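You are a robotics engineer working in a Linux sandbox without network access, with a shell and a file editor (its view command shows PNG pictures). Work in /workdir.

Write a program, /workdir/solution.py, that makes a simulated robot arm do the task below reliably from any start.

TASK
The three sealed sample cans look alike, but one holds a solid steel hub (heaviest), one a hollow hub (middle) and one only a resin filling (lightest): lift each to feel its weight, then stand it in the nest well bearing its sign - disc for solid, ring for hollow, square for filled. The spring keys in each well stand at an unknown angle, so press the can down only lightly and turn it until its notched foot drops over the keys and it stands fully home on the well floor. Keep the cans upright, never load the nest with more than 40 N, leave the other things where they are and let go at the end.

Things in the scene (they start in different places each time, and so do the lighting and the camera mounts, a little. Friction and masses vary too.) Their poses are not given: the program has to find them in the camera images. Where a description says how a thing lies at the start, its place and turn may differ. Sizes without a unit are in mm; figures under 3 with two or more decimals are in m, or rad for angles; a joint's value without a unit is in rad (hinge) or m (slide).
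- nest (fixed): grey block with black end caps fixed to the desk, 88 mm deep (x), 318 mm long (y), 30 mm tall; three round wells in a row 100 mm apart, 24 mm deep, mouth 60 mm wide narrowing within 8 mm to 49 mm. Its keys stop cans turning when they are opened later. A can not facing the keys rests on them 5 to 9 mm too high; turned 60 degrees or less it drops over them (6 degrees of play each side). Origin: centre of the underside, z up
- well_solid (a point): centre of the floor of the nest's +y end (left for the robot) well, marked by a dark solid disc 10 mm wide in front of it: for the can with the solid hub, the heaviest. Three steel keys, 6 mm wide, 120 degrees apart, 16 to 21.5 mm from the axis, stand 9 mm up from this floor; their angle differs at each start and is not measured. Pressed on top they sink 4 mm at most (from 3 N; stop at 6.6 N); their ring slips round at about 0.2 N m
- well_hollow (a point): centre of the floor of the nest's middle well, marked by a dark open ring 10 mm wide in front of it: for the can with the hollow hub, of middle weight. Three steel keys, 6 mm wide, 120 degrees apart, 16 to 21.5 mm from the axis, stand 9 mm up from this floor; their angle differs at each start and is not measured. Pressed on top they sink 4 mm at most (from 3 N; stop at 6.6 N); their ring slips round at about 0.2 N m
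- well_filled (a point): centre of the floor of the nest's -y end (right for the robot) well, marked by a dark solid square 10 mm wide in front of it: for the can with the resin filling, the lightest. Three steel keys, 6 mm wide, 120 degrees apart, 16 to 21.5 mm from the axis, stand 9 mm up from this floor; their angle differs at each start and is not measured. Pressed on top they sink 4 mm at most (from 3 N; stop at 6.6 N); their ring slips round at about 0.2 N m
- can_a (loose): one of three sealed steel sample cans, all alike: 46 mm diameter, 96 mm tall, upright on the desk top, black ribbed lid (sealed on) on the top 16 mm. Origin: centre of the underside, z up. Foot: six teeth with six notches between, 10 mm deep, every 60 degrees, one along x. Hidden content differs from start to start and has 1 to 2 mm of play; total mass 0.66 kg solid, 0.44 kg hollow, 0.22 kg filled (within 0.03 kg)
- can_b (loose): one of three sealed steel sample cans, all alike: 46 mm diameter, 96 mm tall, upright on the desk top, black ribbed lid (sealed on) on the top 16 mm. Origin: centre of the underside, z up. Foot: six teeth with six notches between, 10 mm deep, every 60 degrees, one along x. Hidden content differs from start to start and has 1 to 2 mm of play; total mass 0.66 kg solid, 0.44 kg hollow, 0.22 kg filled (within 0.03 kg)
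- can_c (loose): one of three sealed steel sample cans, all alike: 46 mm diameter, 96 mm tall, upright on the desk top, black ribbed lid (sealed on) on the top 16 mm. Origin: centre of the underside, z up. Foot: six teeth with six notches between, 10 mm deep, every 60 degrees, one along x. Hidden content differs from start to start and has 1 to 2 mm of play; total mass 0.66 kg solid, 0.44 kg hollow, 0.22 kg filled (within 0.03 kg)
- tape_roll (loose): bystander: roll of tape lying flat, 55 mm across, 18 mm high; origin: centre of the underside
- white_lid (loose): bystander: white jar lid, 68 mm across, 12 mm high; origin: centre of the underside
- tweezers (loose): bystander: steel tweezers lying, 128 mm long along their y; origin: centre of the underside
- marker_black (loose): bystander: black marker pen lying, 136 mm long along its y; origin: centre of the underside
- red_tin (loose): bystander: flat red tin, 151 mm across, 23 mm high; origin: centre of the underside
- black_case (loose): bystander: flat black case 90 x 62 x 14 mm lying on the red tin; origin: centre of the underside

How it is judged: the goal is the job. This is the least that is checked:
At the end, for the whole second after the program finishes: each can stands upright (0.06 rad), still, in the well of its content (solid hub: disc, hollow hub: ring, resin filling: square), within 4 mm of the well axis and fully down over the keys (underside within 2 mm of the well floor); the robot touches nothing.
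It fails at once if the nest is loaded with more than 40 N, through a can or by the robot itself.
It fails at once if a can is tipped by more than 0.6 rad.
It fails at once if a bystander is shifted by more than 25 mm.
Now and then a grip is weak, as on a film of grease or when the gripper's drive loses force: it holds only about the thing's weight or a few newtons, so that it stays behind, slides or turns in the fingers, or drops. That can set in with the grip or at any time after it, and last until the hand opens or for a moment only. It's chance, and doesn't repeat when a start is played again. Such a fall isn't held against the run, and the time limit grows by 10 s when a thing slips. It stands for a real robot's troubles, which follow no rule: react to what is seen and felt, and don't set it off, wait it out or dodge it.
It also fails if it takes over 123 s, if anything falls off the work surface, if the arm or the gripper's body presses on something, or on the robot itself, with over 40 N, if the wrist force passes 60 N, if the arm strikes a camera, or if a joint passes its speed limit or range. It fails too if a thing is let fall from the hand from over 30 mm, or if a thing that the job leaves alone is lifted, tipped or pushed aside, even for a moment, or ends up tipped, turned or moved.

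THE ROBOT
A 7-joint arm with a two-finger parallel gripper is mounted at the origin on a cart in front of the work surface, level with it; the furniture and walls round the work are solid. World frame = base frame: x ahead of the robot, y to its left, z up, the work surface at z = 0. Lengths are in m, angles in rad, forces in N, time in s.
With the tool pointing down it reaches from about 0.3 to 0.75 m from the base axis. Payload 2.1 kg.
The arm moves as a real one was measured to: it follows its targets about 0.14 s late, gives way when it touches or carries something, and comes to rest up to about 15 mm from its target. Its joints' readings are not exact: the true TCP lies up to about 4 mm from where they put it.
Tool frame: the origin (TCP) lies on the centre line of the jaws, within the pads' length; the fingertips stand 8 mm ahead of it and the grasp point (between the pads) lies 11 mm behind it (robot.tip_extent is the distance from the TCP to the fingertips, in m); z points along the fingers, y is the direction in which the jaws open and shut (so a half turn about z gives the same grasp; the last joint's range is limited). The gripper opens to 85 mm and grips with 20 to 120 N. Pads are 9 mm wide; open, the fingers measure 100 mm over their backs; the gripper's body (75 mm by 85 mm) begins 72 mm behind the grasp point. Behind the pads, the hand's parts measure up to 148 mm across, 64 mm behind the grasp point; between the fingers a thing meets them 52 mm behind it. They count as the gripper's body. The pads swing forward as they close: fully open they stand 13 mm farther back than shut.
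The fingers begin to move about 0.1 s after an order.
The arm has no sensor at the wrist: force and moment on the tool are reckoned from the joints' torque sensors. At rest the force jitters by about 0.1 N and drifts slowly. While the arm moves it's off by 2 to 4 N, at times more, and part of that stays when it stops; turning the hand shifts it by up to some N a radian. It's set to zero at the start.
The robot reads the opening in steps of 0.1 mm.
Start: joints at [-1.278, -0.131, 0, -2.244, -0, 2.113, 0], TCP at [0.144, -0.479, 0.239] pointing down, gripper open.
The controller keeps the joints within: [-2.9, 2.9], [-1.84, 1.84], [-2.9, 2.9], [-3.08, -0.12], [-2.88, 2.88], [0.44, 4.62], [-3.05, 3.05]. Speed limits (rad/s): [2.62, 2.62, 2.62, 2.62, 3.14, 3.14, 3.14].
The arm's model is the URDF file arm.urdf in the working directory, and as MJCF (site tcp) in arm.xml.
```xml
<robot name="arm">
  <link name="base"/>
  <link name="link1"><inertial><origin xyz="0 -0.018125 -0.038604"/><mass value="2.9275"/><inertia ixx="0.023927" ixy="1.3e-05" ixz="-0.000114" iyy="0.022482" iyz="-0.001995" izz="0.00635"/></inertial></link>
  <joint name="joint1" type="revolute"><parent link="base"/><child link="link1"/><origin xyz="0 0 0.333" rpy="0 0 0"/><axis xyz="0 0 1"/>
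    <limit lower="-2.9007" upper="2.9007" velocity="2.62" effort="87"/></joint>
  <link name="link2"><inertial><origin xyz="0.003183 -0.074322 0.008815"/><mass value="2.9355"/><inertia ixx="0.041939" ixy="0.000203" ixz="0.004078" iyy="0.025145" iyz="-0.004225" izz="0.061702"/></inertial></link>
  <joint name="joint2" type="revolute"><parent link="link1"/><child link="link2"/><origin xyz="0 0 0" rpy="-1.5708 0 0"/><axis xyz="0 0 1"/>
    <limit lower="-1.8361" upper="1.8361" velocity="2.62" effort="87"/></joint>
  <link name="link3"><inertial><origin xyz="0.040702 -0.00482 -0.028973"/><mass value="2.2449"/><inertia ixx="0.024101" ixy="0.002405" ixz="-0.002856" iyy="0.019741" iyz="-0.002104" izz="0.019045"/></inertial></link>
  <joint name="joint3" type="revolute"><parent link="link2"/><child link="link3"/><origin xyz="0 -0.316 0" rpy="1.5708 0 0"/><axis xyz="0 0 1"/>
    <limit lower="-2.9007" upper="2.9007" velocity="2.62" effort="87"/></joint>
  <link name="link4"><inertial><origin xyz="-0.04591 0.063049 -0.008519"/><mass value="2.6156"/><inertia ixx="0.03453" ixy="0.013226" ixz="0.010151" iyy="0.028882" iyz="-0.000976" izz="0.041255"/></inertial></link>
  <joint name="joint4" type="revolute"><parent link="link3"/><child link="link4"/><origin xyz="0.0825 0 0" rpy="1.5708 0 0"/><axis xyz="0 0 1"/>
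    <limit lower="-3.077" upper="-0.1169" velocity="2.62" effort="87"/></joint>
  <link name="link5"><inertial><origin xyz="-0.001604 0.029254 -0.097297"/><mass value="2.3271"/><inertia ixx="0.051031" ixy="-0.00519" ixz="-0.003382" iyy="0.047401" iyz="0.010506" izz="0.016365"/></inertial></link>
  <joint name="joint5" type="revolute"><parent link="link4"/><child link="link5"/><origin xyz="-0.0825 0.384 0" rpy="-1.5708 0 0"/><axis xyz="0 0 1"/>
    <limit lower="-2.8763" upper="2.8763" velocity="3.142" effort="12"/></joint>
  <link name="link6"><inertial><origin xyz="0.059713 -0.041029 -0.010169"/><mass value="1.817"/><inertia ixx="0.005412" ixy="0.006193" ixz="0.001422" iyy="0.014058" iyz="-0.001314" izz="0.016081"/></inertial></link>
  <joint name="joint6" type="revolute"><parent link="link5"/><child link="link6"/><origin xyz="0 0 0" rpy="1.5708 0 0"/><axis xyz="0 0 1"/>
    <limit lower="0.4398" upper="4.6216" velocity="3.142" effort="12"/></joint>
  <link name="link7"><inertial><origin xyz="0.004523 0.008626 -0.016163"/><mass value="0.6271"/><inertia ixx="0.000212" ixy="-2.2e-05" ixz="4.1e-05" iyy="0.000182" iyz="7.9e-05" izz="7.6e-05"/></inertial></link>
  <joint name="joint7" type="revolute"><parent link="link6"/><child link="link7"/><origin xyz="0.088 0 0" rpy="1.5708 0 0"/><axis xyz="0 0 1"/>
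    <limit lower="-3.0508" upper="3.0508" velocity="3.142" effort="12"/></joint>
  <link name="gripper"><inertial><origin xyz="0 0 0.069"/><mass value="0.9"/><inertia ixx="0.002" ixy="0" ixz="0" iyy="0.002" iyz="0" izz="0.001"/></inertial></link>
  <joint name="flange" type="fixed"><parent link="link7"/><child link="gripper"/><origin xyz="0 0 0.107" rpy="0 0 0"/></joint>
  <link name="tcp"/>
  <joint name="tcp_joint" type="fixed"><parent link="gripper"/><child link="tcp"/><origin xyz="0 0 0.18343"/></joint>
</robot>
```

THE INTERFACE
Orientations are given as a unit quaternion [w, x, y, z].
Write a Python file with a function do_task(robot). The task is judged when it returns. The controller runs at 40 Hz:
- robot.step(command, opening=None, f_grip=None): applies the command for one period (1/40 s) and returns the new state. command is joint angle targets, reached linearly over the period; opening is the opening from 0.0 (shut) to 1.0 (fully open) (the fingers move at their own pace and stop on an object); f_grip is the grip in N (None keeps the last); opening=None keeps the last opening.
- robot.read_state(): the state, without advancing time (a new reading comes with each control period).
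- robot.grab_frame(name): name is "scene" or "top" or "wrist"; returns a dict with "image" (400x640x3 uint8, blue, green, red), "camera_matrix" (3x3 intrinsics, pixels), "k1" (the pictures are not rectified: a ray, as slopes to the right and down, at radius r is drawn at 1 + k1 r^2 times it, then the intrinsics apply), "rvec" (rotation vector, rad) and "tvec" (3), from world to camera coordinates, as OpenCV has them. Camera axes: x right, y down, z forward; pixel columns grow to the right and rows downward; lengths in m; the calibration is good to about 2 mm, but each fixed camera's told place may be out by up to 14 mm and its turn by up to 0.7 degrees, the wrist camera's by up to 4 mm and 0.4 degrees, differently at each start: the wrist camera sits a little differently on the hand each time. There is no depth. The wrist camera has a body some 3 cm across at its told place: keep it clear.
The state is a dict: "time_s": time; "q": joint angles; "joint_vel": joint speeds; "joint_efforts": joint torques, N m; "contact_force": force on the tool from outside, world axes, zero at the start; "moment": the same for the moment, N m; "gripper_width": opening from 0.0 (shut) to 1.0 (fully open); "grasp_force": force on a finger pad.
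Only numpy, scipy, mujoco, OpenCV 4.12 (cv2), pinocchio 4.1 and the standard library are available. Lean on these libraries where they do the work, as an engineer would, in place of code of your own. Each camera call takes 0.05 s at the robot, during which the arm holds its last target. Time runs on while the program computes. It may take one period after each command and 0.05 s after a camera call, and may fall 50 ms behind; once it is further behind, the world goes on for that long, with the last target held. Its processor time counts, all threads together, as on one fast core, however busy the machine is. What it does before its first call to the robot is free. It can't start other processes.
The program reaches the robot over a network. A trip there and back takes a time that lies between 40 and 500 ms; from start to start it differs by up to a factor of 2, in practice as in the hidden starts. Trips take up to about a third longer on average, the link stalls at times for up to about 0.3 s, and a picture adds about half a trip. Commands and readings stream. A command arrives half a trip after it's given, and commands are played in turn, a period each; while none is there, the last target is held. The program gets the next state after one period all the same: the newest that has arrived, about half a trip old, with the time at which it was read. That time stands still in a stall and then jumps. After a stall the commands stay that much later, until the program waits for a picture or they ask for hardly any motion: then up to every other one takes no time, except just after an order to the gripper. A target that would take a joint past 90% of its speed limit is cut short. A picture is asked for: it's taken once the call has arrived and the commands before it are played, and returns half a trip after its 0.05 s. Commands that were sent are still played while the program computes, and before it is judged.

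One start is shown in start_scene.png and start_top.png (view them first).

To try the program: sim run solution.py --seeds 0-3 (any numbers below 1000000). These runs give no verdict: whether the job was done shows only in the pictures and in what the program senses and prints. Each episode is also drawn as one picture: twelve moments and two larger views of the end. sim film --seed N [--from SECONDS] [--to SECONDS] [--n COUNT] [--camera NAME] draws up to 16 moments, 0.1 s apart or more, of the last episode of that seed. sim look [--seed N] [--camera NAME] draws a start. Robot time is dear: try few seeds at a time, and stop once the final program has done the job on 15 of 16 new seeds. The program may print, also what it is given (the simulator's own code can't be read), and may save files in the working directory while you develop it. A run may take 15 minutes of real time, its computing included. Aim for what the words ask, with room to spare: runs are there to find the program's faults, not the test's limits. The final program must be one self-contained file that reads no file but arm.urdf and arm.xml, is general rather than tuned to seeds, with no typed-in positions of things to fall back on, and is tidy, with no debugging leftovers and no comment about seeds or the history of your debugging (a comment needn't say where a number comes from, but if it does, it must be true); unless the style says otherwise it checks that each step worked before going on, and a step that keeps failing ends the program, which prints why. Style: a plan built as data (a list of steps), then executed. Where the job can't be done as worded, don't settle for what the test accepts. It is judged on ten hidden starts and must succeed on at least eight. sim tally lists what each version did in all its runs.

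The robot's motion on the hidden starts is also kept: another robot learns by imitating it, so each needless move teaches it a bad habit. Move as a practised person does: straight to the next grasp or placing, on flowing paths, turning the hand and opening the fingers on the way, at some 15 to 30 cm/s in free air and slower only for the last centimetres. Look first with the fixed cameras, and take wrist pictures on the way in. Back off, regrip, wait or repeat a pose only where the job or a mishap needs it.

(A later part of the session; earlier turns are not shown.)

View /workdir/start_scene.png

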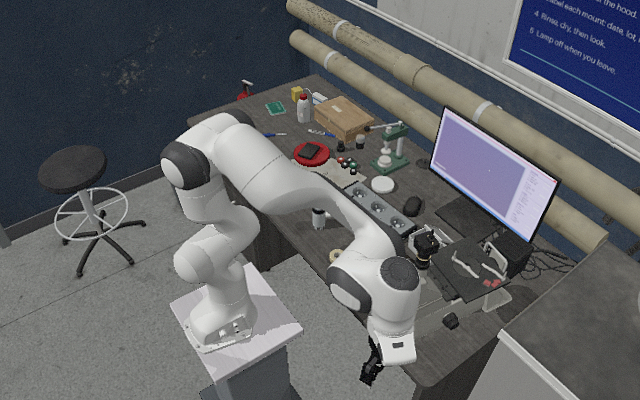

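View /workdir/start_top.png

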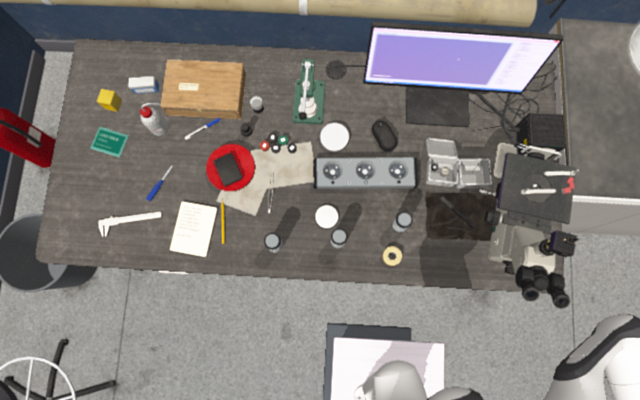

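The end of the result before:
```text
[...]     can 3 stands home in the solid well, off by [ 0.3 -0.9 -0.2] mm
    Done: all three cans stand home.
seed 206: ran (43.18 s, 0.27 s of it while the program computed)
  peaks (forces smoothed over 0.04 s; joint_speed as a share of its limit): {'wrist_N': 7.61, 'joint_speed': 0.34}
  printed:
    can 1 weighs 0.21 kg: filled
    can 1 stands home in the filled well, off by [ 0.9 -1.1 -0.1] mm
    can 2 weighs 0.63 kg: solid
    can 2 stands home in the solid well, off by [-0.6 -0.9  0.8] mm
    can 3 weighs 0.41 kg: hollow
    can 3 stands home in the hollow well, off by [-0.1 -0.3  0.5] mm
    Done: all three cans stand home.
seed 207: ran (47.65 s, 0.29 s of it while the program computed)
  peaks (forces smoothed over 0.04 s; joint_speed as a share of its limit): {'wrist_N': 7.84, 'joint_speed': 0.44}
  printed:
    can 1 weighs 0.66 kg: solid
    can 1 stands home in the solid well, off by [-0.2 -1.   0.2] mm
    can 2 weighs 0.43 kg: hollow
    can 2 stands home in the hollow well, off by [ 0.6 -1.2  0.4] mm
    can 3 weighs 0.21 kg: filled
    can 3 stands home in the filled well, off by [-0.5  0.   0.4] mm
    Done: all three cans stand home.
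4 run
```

```bash
cd /workdir; sim run solution.py --seeds 208-211 | grep -v drawn; sim run solution.py --seeds 212-215 | grep -v drawn; sim tally | tail -3; awk 'length>120' solution.py
python - <<'E'
import cv2,glob,numpy as np
I=[cv2.resize(cv2.imread(glob.glob(f'pics/film_*_{s}.png')[0])[675:,:600],(450,338)) for s in range(200,216)]
cv2.imwrite('/tmp/a.png',np.vstack([np.hstack(I[i:i+4]) for i in range(0,16,4)]))
E
```

View /tmp/a.png

```bash
cd /workdir; sed -n '52,72p;225,480p' solution.py
```

```text
seed 208: ran (45.62 s, 0.27 s of it while the program computed)
  peaks (forces smoothed over 0.04 s; joint_speed as a share of its limit): {'wrist_N': 7.93, 'joint_speed': 0.35}
  printed:
    can 1 weighs 0.20 kg: filled
    can 1 stands home in the filled well, off by [ 0.8 -1.4  0.4] mm
    can 2 weighs 0.66 kg: solid
    can 2 stands home in the solid well, off by [-0.1 -0.5  0.4] mm
    can 3 weighs 0.45 kg: hollow
    can 3 stands home in the hollow well, off by [ 0.4 -0.8  0. ] mm
    Done: all three cans stand home.
seed 209: ran (47.33 s, 0.27 s of it while the program computed)
  peaks (forces smoothed over 0.04 s; joint_speed as a share of its limit): {'wrist_N': 7.74, 'joint_speed': 0.36}
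  printed:
    can 1 weighs 0.42 kg: hollow
    can 1 stands home in the hollow well, off by [ 0.3 -1.   0.9] mm
    can 2 weighs 0.65 kg: solid
    can 2 stands home in the solid well, off by [ 0.3 -1.2  1.1] mm
    can 3 weighs 0.20 kg: filled
    can 3 stands home in the filled well, off by [ 1.  -0.9  0.2] mm
    Done: all three cans stand home.
seed 210: ran (52.58 s, 0.28 s of it while the program computed)
  peaks (forces smoothed over 0.04 s; joint_speed as a share of its limit): {'wrist_N': 7.66, 'joint_speed': 0.4}
  printed:
    can 1 weighs 0.42 kg: hollow
    can 1 stands home in the hollow well, off by [ 0.7 -1.6  0.8] mm
    lift_and_weigh, can 2: it has slipped from the fingers; trying again
    can 2 weighs 0.63 kg: solid
    can 2 stands home in the solid well, off by [0.4 0.3 0.9] mm
    can 3 weighs 0.21 kg: filled
    can 3 stands home in the filled well, off by [ 1.   0.1 -0.2] mm
    Done: all three cans stand home.
seed 211: ran (50.45 s, 0.28 s of it while the program computed)
  peaks (forces smoothed over 0.04 s; joint_speed as a share of its limit): {'wrist_N': 8.73, 'joint_speed': 0.41}
  printed:
    can 1 weighs 0.66 kg: solid
    can 1 stands home in the solid well, off by [ 0.9 -1.1  0.5] mm
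    can 2 weighs 0.44 kg: hollow
    can 2 stands home in the hollow well, off by [ 0.1 -0.8  0.2] mm
    can 3 weighs 0.21 kg: filled
    can 3 stands home in the filled well, off by [ 1.  -0.8  0.3] mm
    Done: all three cans stand home.
4 run
seed 212: ran (48.38 s, 0.33 s of it while the program computed)
  peaks (forces smoothed over 0.04 s; joint_speed as a share of its limit): {'wrist_N': 7.77, 'joint_speed': 0.39}
  printed:
    can 1 weighs 0.41 kg: hollow
    can 1 stands home in the hollow well, off by [-0.2 -0.5  0.5] mm
    can 2 weighs 0.64 kg: solid
    can 2 stands home in the solid well, off by [-0.1 -0.5  0.5] mm
    can 3 weighs 0.20 kg: filled
    can 3 stands home in the filled well, off by [-0.2 -0.5  0.6] mm
    Done: all three cans stand home.
seed 213: ran (48.79 s, 0.29 s of it while the program computed)
  peaks (forces smoothed over 0.04 s; joint_speed as a share of its limit): {'wrist_N': 7.85, 'joint_speed': 0.4}
  printed:
    can 1 weighs 0.42 kg: hollow
    can 1 stands home in the hollow well, off by [ 0.  -0.3  0.7] mm
    can 2 weighs 0.21 kg: filled
    can 2 stands home in the filled well, off by [ 0.8 -0.3  0.7] mm
    can 3 weighs 0.65 kg: solid
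    can 3 stands home in the solid well, off by [ 0.9 -1.3  0.5] mm
    Done: all three cans stand home.
seed 214: ran (47.76 s, 0.34 s of it while the program computed)
  peaks (forces smoothed over 0.04 s; joint_speed as a share of its limit): {'wrist_N': 7.87, 'joint_speed': 0.34}
  printed:
    can 1 weighs 0.21 kg: filled
    can 1 stands home in the filled well, off by [ 0.  -1.8  0.9] mm
    can 2 weighs 0.65 kg: solid
    can 2 stands home in the solid well, off by [ 0.3 -0.4  0.8] mm
    can 3 weighs 0.42 kg: hollow
    can 3 stands home in the hollow well, off by [ 0.2 -0.8  0.5] mm
    Done: all three cans stand home.
seed 215: ran (54.06 s, 0.29 s of it while the program computed)
  peaks (forces smoothed over 0.04 s; joint_speed as a share of its limit): {'wrist_N': 7.95, 'joint_speed': 0.35}
  printed:
    approach, can 1: it is not where it was last seen; trying again
    can 1 weighs 0.20 kg: filled
    can 1 stands home in the filled well, off by [-0.5 -0.6 -1.3] mm
    can 2 weighs 0.43 kg: hollow
    can 2 stands home in the hollow well, off by [-0.3  0.1  0.2] mm
    can 3 weighs 0.66 kg: solid
    can 3 stands home in the solid well, off by [ 0.2 -0.6  0.1] mm
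    Done: all three cans stand home.
4 run
version 9, solution.py: 16 runs, on seeds 100-115; peak wrist force 9 N, highest fall 0 mm, largest shift of a thing to be left alone 0 mm
version 10, dev/logged.py: 2 runs, on seeds 104,114; peak wrist force 11 N, highest fall 0 mm, largest shift of a thing to be left alone 0 mm
version 11, solution.py as it stands: 16 runs, on seeds 200-215; peak wrist force 9 N, highest fall 1 mm, largest shift of a thing to be left alone 0 mm
```

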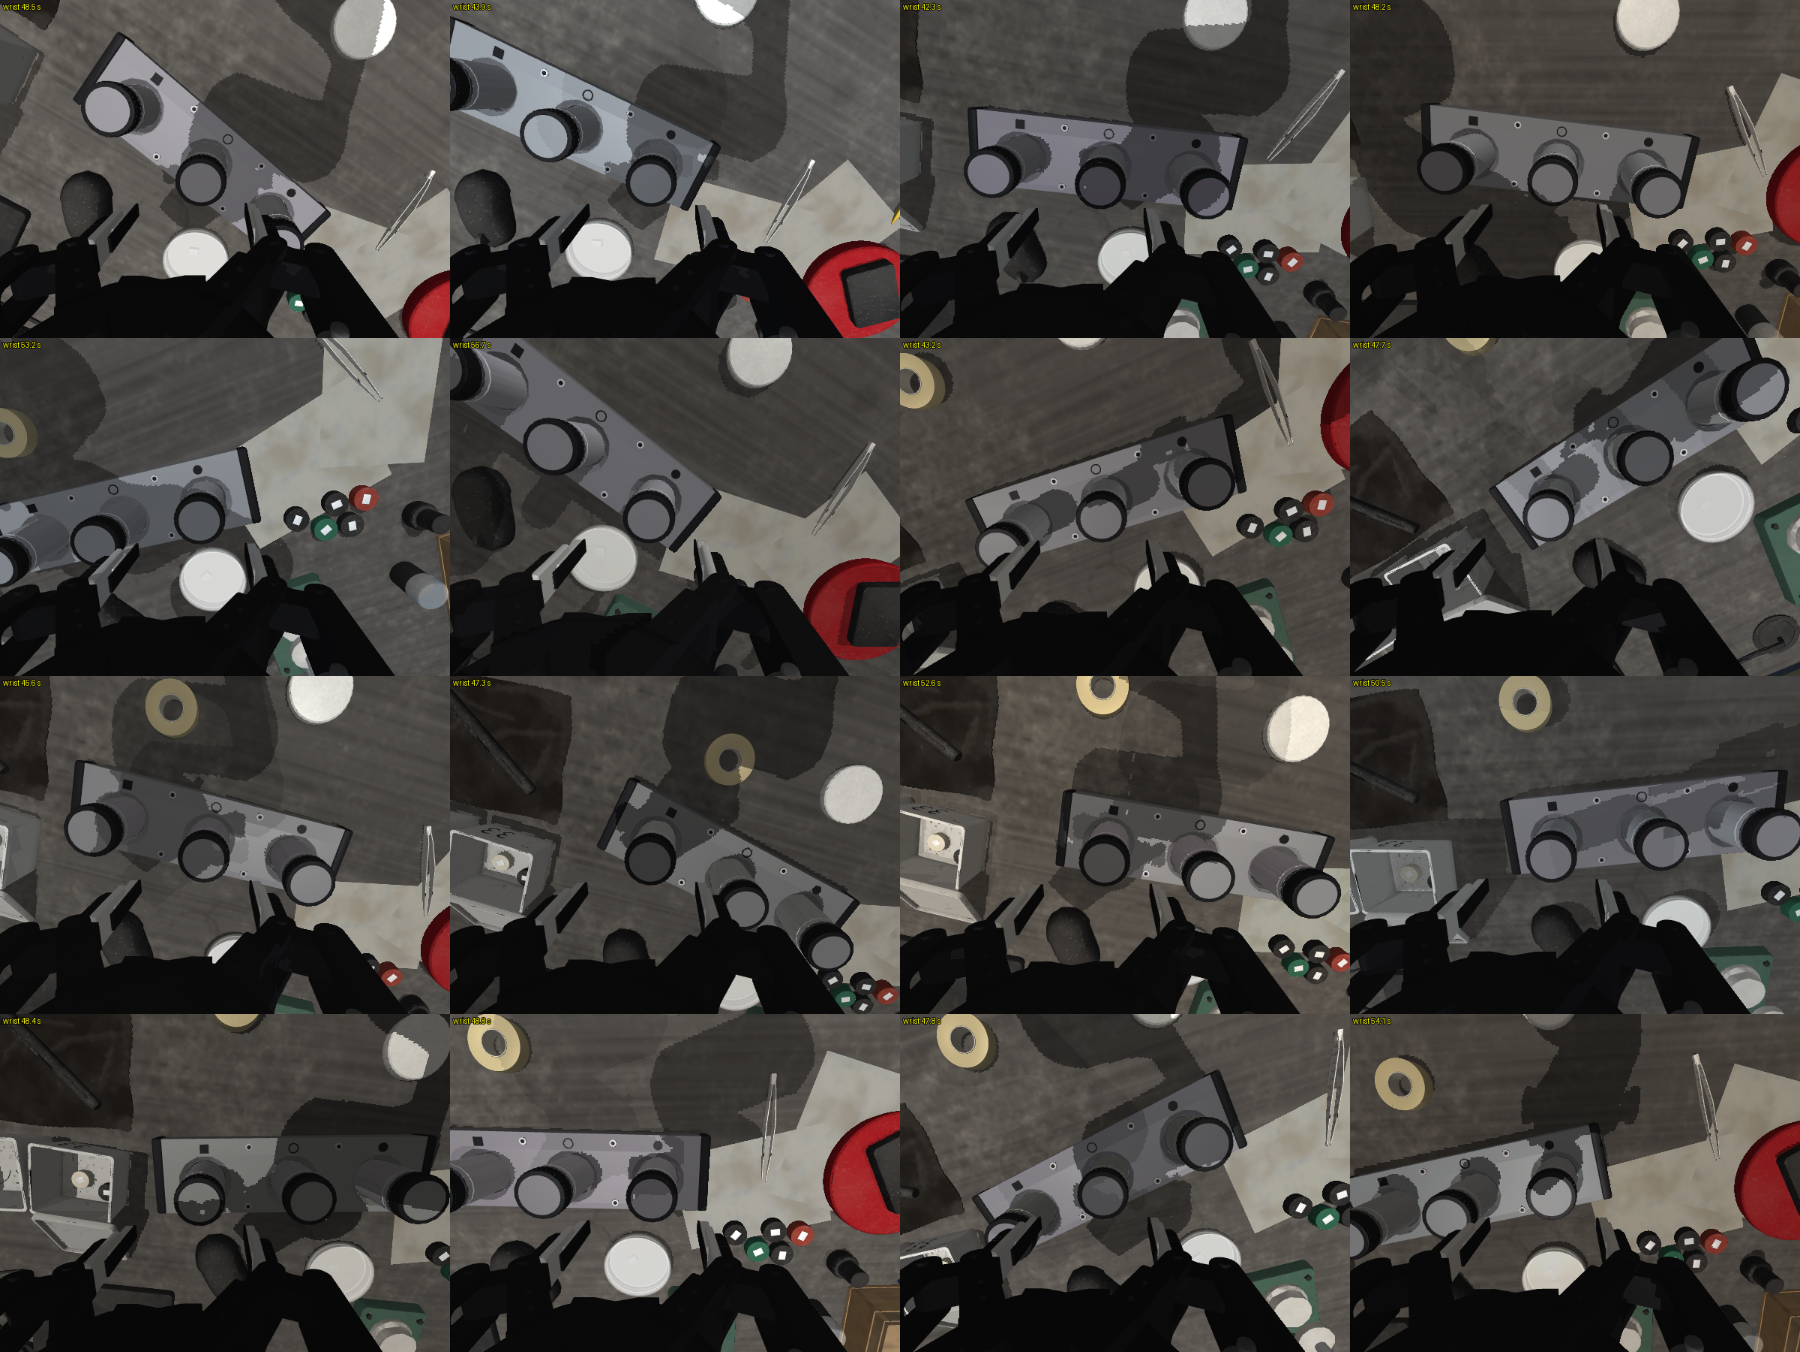

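```text

# Motion
FREE_SPEED, CARRY_SPEED, NEAR_SPEED, FINE_SPEED = 0.28, 0.18, 0.12, 0.035
YAW_SPEED, KEY_SPEED = 0.9, 0.3
SWING = np.array([0.12, -0.15, 0.50])   # draws the first move in and up, clear of the furniture
SURVEY_HEIGHT, TRAVEL_HEIGHT = 0.28, 0.16
HOVER = 0.040                   # of the TCP above a can's top
CARRY_CLEARANCE = 0.055         # of a carried can's foot above the desk
FORCE_LIMIT = 12.0

# Seating
KEY_HEIGHT = 0.009
ON_KEYS = 0.006                 # height of a can that is lightly pressed on the keys
PRESS_FORCE = 4.8
EASE_BACK = np.radians(4)       # takes the side load off the keys once they have caught
KEY_SWEEP = np.radians(75)
KEY_CATCH = 0.0007              # sinking this far while turning shows that the keys have caught
HOME_TOLERANCE = 0.003          # a can that rests on the keys stands at least 5 mm too high

MIN_CONTRAST = 30.0             # relative change of brightness per metre that counts as an edge
MAX_MISHAPS = 6                 # per can


def refine_nest(view, nest):
    """The nest pose fitted to a wrist picture, or None if too little of the nest shows."""
    pose, share = fit_outline(view, lambda p: placed(NEST_OUTLINE, p[:3], turn_z(p[3])), nest, (0.005, 0.003, 0.002))
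    return pose if share > 0.4 else None


def find_things(view):
    """The nest's pose and the three cans' tops, searched for within the arm's reach."""
    middle, half = np.array([0.5, 0.15, 0.0]), (0.22, 0.38)
    nest, match = match_nest(view, middle + NEST_HEIGHT * UP, half, np.radians(np.arange(-30, 31, 2)), 0.003)
    if match < 0.4:
        raise Failure("the top camera does not show the nest")
    points, disc = match_outline(view, LID_OUTLINE, middle + CAN_HEIGHT * UP, half, 0.002)
    lids = []
    for _ in WEIGHTS:
        if disc.max() < 0.65:
            raise Failure(f"the top camera shows only {len(lids)} cans")
        lids.append(points[disc.argmax()])
        disc[np.linalg.norm(points - lids[-1], axis=1) < 2 * CAN_RADIUS] = -1
    return nest, lids


# ---------------------------------------------------------------- the arm

def pointing_down(yaw):
    return turn_z(yaw) @ np.diag([1.0, -1.0, -1.0])


def in_joints(gains, flange):
    """Joint-space matrix of gains that act at the joints and at the flange."""
    return np.diag(gains[0]) + flange.T @ np.diag(gains[1]) @ flange


class Arm:
    """Moves the soft arm along smooth paths, allowing for its friction and its load."""

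    def __init__(self, robot):
        self.robot = robot
        self.model = mujoco.MjModel.from_xml_path("arm.xml")
        self.data = mujoco.MjData(self.model)
        self.state = robot.read_state()
        self.joints = np.array(self.state["q"])
        self.command = self.joints.copy()
        place, rot = self.tool()
        self.pose = np.r_[place, np.arctan2(rot[1, 0], rot[0, 0])]
        self.rates = np.zeros(7)
        self.sliding = np.zeros(7)      # the way each joint last moved, from -1 to 1
        self.load = 0.0                 # the weight in the hand
        self.allowance = 0.0            # the weight allowed for in the command
        self.opening = 1.0

    def tool(self, joints=None):
        """Place and turn of the TCP, by default as the joints read now."""
        self.data.qpos[:] = self.state["q"] if joints is None else joints
        mujoco.mj_forward(self.model, self.data)
        return self.data.site_xpos[0].copy(), self.data.site_xmat[0].reshape(3, 3).copy()

    def jacobians(self):
        """Jacobians of the TCP and of the flange, for the joints last given to tool()."""
        tcp, flange = np.zeros((2, 6, 7))
        mujoco.mj_jacSite(self.model, self.data, tcp[:3], tcp[3:], 0)
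        mujoco.mj_jacBody(self.model, self.data, flange[:3], flange[3:], self.model.body("gripper").id)
        return tcp, flange

    @property
    def width(self):
        return self.state["gripper_width"] * JAW_SPAN

    @property
    def force(self):
        return np.array(self.state["contact_force"])

    def solve(self, pose):
        """Joint angles for a pose close to the present one."""
        wanted = pointing_down(pose[3])
        joints = self.joints.copy()
        for _ in range(3):
            place, rot = self.tool(joints)
            error = np.r_[pose[:3] - place, Rotation.from_matrix(wanted @ rot.T).as_rotvec()]
            joints[MOVING_JOINTS] += np.linalg.solve(self.jacobians()[0][:, MOVING_JOINTS], error)
        return joints

    def step(self, pose):
        """Command one control period."""
        self.pose = np.array(pose, float)
        joints = self.solve(self.pose)
        tcp, flange = self.jacobians()
        rates, push = (joints - self.joints) / PERIOD, np.zeros(7)
        mujoco.mj_mulM(self.model, self.data, push, (rates - self.rates) / PERIOD)
        push += in_joints(DAMPERS, flange) @ rates
        self.sliding = np.clip(self.sliding + np.clip((joints - self.joints) / 0.001, -0.4, 0.4), -1, 1)
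        self.allowance += np.clip(self.load - self.allowance, -0.45, 0.45)
        torque = ANTICIPATION * push + FRICTION * self.sliding + TORQUE_BIAS + tcp[2] * self.allowance
        self.joints, self.rates = joints, rates
        self.command = joints + np.linalg.solve(in_joints(SPRINGS, flange), torque)
        self.state = self.robot.step(self.command, self.opening, GRIP_FORCE)

    def hold(self, seconds, until=lambda: False):
        """Stay put for `seconds`, or until the condition is met; says whether it was."""
        for _ in range(round(seconds / PERIOD)):
            self.step(self.pose)
            if until():
                return True
        return False

    def move(self, legs, yaw=None, blend=0.5, guard=lambda: False):
        """Pass through the legs (place, speed) in one flow, turning to `yaw` on the way.

        Stops short and returns False if the guard trips.
        """
        places = np.array([self.pose[:3]] + [place for place, _ in legs])
        spans = np.linalg.norm(np.diff(places, axis=0), axis=1) / [speed for _, speed in legs]
        times = np.r_[0, np.cumsum(spans + 1e-4)]
        turn = 0.0 if yaw is None else yaw - self.pose[3]
        times *= max(1.0, abs(turn) / YAW_SPEED / times[-1])
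        window = np.hanning(2 * round(blend / PERIOD / 2) + 3)[1:-1]
        margin = len(window) // 2 * PERIOD
        ticks = np.arange(-margin, times[-1] + margin + PERIOD, PERIOD)
        knots = np.c_[places, self.pose[3] + turn * times / times[-1]]
        path = np.column_stack([np.interp(ticks, times, column) for column in knots.T])
        for pose in convolve1d(path, window / window.sum(), axis=0, mode="nearest"):
            self.step(pose)
            if guard():
                self.halt()
                return False
        return True

    def halt(self):
        """Draw the target back to where the hand is, so that it stops pushing."""
        self.rates = np.zeros(7)
        self.move([(self.tool()[0], NEAR_SPEED)], blend=0.3)
        self.hold(0.2)

    def force_guard(self):
        """A guard that trips when the force on the tool stays changed by more than the limit."""
        before, recent = self.force, deque([0.0], maxlen=3)

        def tripped():
            recent.append(np.linalg.norm(self.force - before))
            return min(recent) > FORCE_LIMIT

        return tripped

    def grip_guard(self):
        """A guard that trips when the fingers close further, as they do when a can moves out of them."""
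        before = self.width
        return lambda: self.width < before - 0.002

    def open_hand(self):
        self.opening, self.load = READY_OPENING, 0.0
        if not self.hold(3.0, until=lambda: self.width > 2 * CAN_RADIUS + 0.012):
            raise Failure("the hand does not open")

    def felt_weight(self):
        """The downward force on the resting hand.

        The torque readings, less gravity and the reported force, leave what friction holds.
        What the arm's springs pull beyond that is due to the load.
        """
        self.tool()
        tcp, flange = self.jacobians()
        wrench = np.r_[self.state["contact_force"], self.state["moment"]]
        friction = self.state["joint_efforts"] - self.data.qfrc_bias + flange.T @ wrench
        spring = in_joints(SPRINGS, flange) @ (self.command - self.state["q"])
        return np.linalg.lstsq(tcp[:3].T, spring - friction, rcond=None)[0][2]

    def weigh(self, periods=6):
        readings = []
        for _ in range(periods):
            self.step(self.pose)
            readings.append(self.felt_weight())
        return float(np.median(readings))


class WristCamera:
    """The wrist camera, its mounting corrected by where it sees the open pads."""

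    def __init__(self, arm):
        self.arm = arm
        view = View(arm.robot.grab_frame("wrist"))
        place, rot = arm.tool()
        offset, share = fit_outline(view, lambda p: placed(PAD_OUTLINE, place + rot @ p, rot),
                                    np.zeros(3), (0.009, 0.004, 0.002))
        trusted = share > 0.6 and np.linalg.norm(offset) < 0.009
        self.shift = -view.rot @ rot @ offset if trusted else np.zeros(3)
        self.tcp = view.rot @ (place - view.place) - self.shift
        self.tool_axes = view.rot @ rot

    def look(self):
        self.arm.hold(0.1)
        view = View(self.arm.robot.grab_frame("wrist"), self.shift)
        self.arm.state = self.arm.robot.read_state()
        return view

    def tool(self, view):
        """Place and turn of the TCP when the picture was taken."""
        return view.place + view.rot.T @ self.tcp, view.rot.T @ self.tool_axes


# ---------------------------------------------------------------- paths

def curve(start, pull, end, count=24):
    """Points after `start` on a parabola to `end`, drawn towards `pull`."""
    u = np.linspace(0, 1, count + 1)[1:, None]
    return (1 - u) ** 2 * start + 2 * u * (1 - u) * pull + u ** 2 * end


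def gap(points, lids):
    """Least level distance from the points to the axes of the cans with these lids."""
    return min(np.linalg.norm((points - lid)[:, :2], axis=1).min() for lid in lids)


def low_route(start, end, lids):
    """The shortest gentle curve that keeps a held can clear of the others, or None."""
    needed = [min(2 * CAN_RADIUS + 0.030, gap(np.array([start, end]), [lid]) - 0.002) for lid in lids]
    side = np.cross(UP, end - start)
    side /= np.linalg.norm(side) + 1e-9
    routes = [curve(start, start + share * (end - start) + bulge * side, end)
              for share in np.linspace(0, 1, 5) for bulge in np.linspace(-0.16, 0.16, 17)]
    clear = [route for route in routes if all(gap(route, [lid]) >= room for lid, room in zip(lids, needed))]
    return min(clear, default=None,
               key=lambda route: np.linalg.norm(np.diff(route, axis=0, prepend=[start]), axis=1).sum())


def grasp_yaw(lid, others, present):
    """The yaw nearest the present one at which the open fingers keep clear of the other cans."""
    def cost(yaw):
        fingers = lid + np.outer([-1, -0.7, 0.7, 1], FINGER_REACH * turn_z(yaw)[:, 1])
        crowding = max(0.0, CAN_RADIUS + 0.022 - gap(fingers, others))
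        return abs(yaw - np.clip(present, -0.6, 0.6)) + 200 * crowding

    return min(np.r_[present, np.linspace(-1.6, 1.6, 65)], key=cost)


# ---------------------------------------------------------------- the steps

@dataclass(eq=False)
class Can:
    name: str
    lid: np.ndarray                 # centre of its top, where last seen
    desk_lid: np.ndarray = None     # the same where it first stood on the desk
    in_hand: np.ndarray = None      # centre of its top, seen from the TCP, in tool axes
    content: str = None
    seated: bool = False
    mishaps: int = 0


def content_for(weight):
    """The content that gives a can this weight, or None."""
    return next((name for name, nominal in WEIGHTS.items() if abs(weight - nominal) < WEIGHT_TOLERANCE), None)


Step = namedtuple("Step", "action can")
```

```bash
cd /workdir; sim film --seed 215 --from 4.5 --to 12 --n 8 --camera wrist | awk '{print $2}' | xargs -I{} cp {} /tmp/a.png; for s in 204:8:11 205:34:40 210:21:26; do IFS=: read a b c <<< $s; sim film --seed $a --from $b --to $c --n 8 --camera wrist | awk '{print $2}' | xargs -I{} cp {} /tmp/f$a.png; done; python -c "
import cv2,numpy as np
cv2.imwrite('/tmp/b.png',np.vstack([cv2.imread(f'/tmp/f{a}.png') for a in (204,205,210)]))"
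```

View /tmp/a.png

View /tmp/b.png

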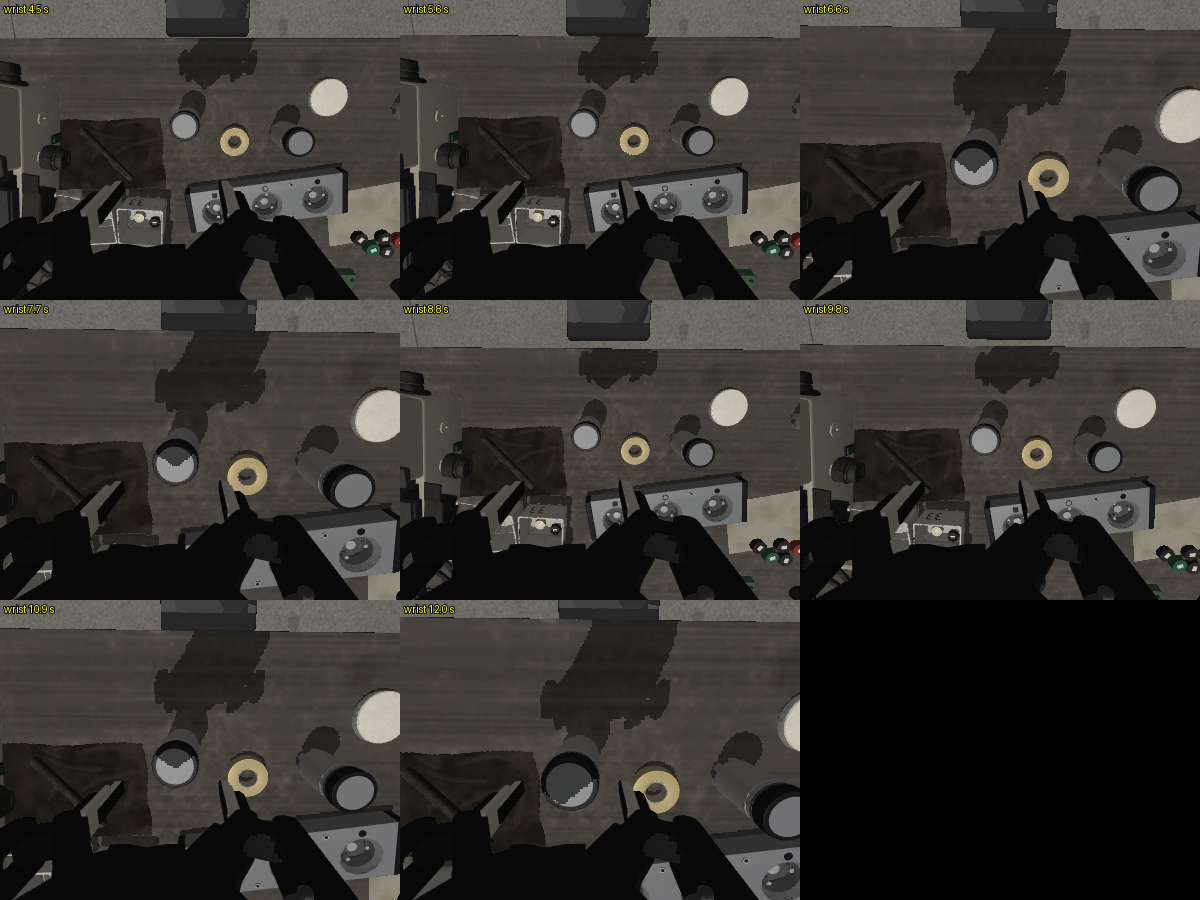

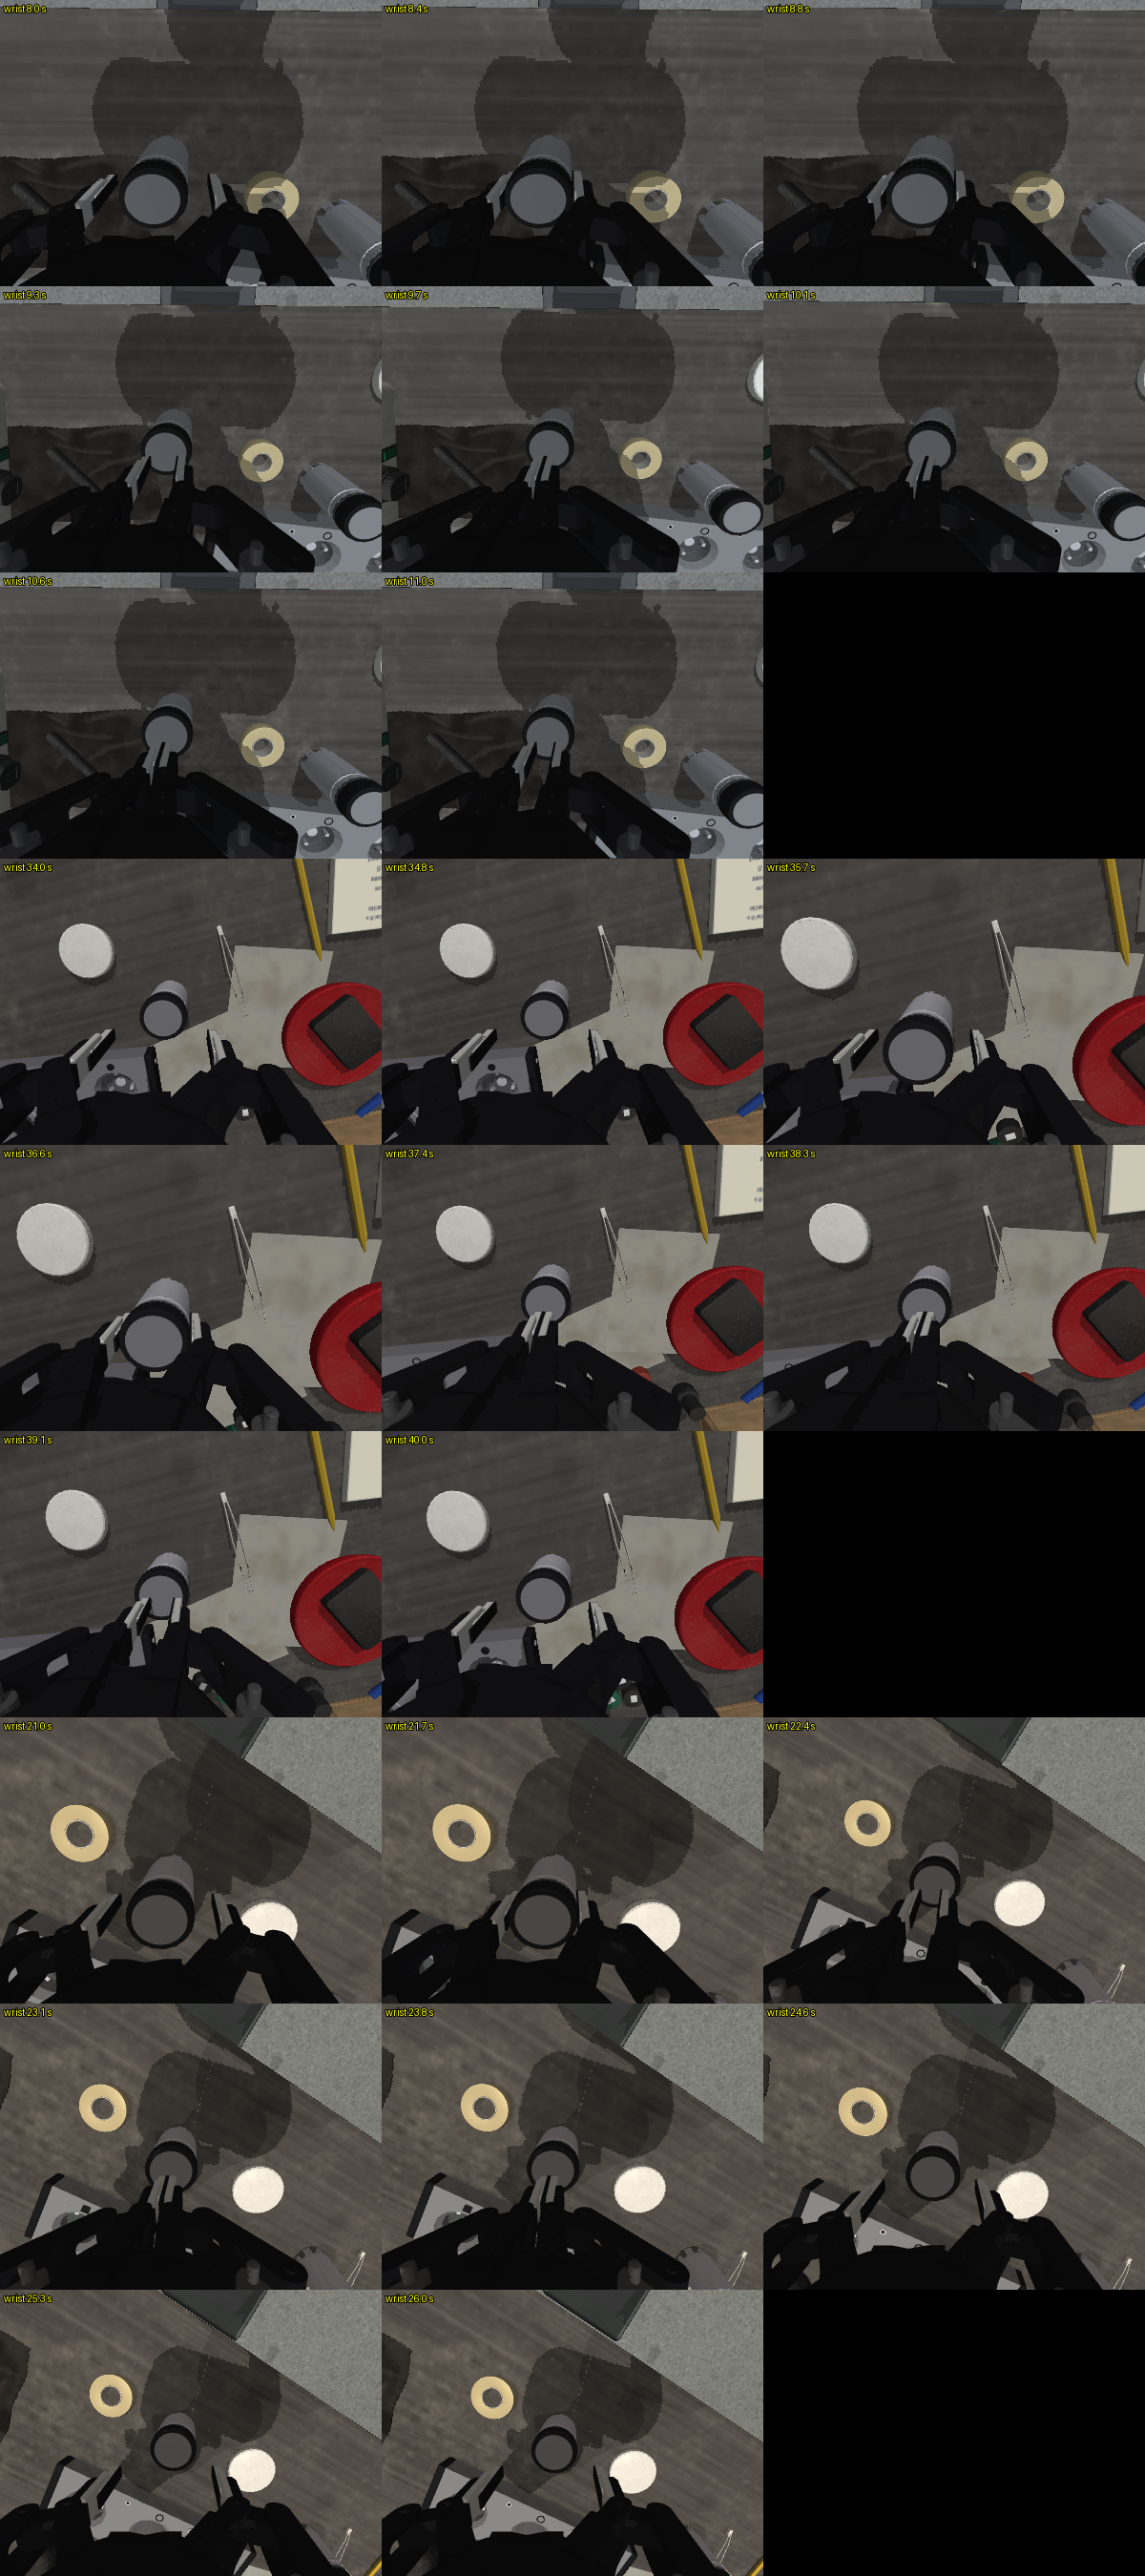

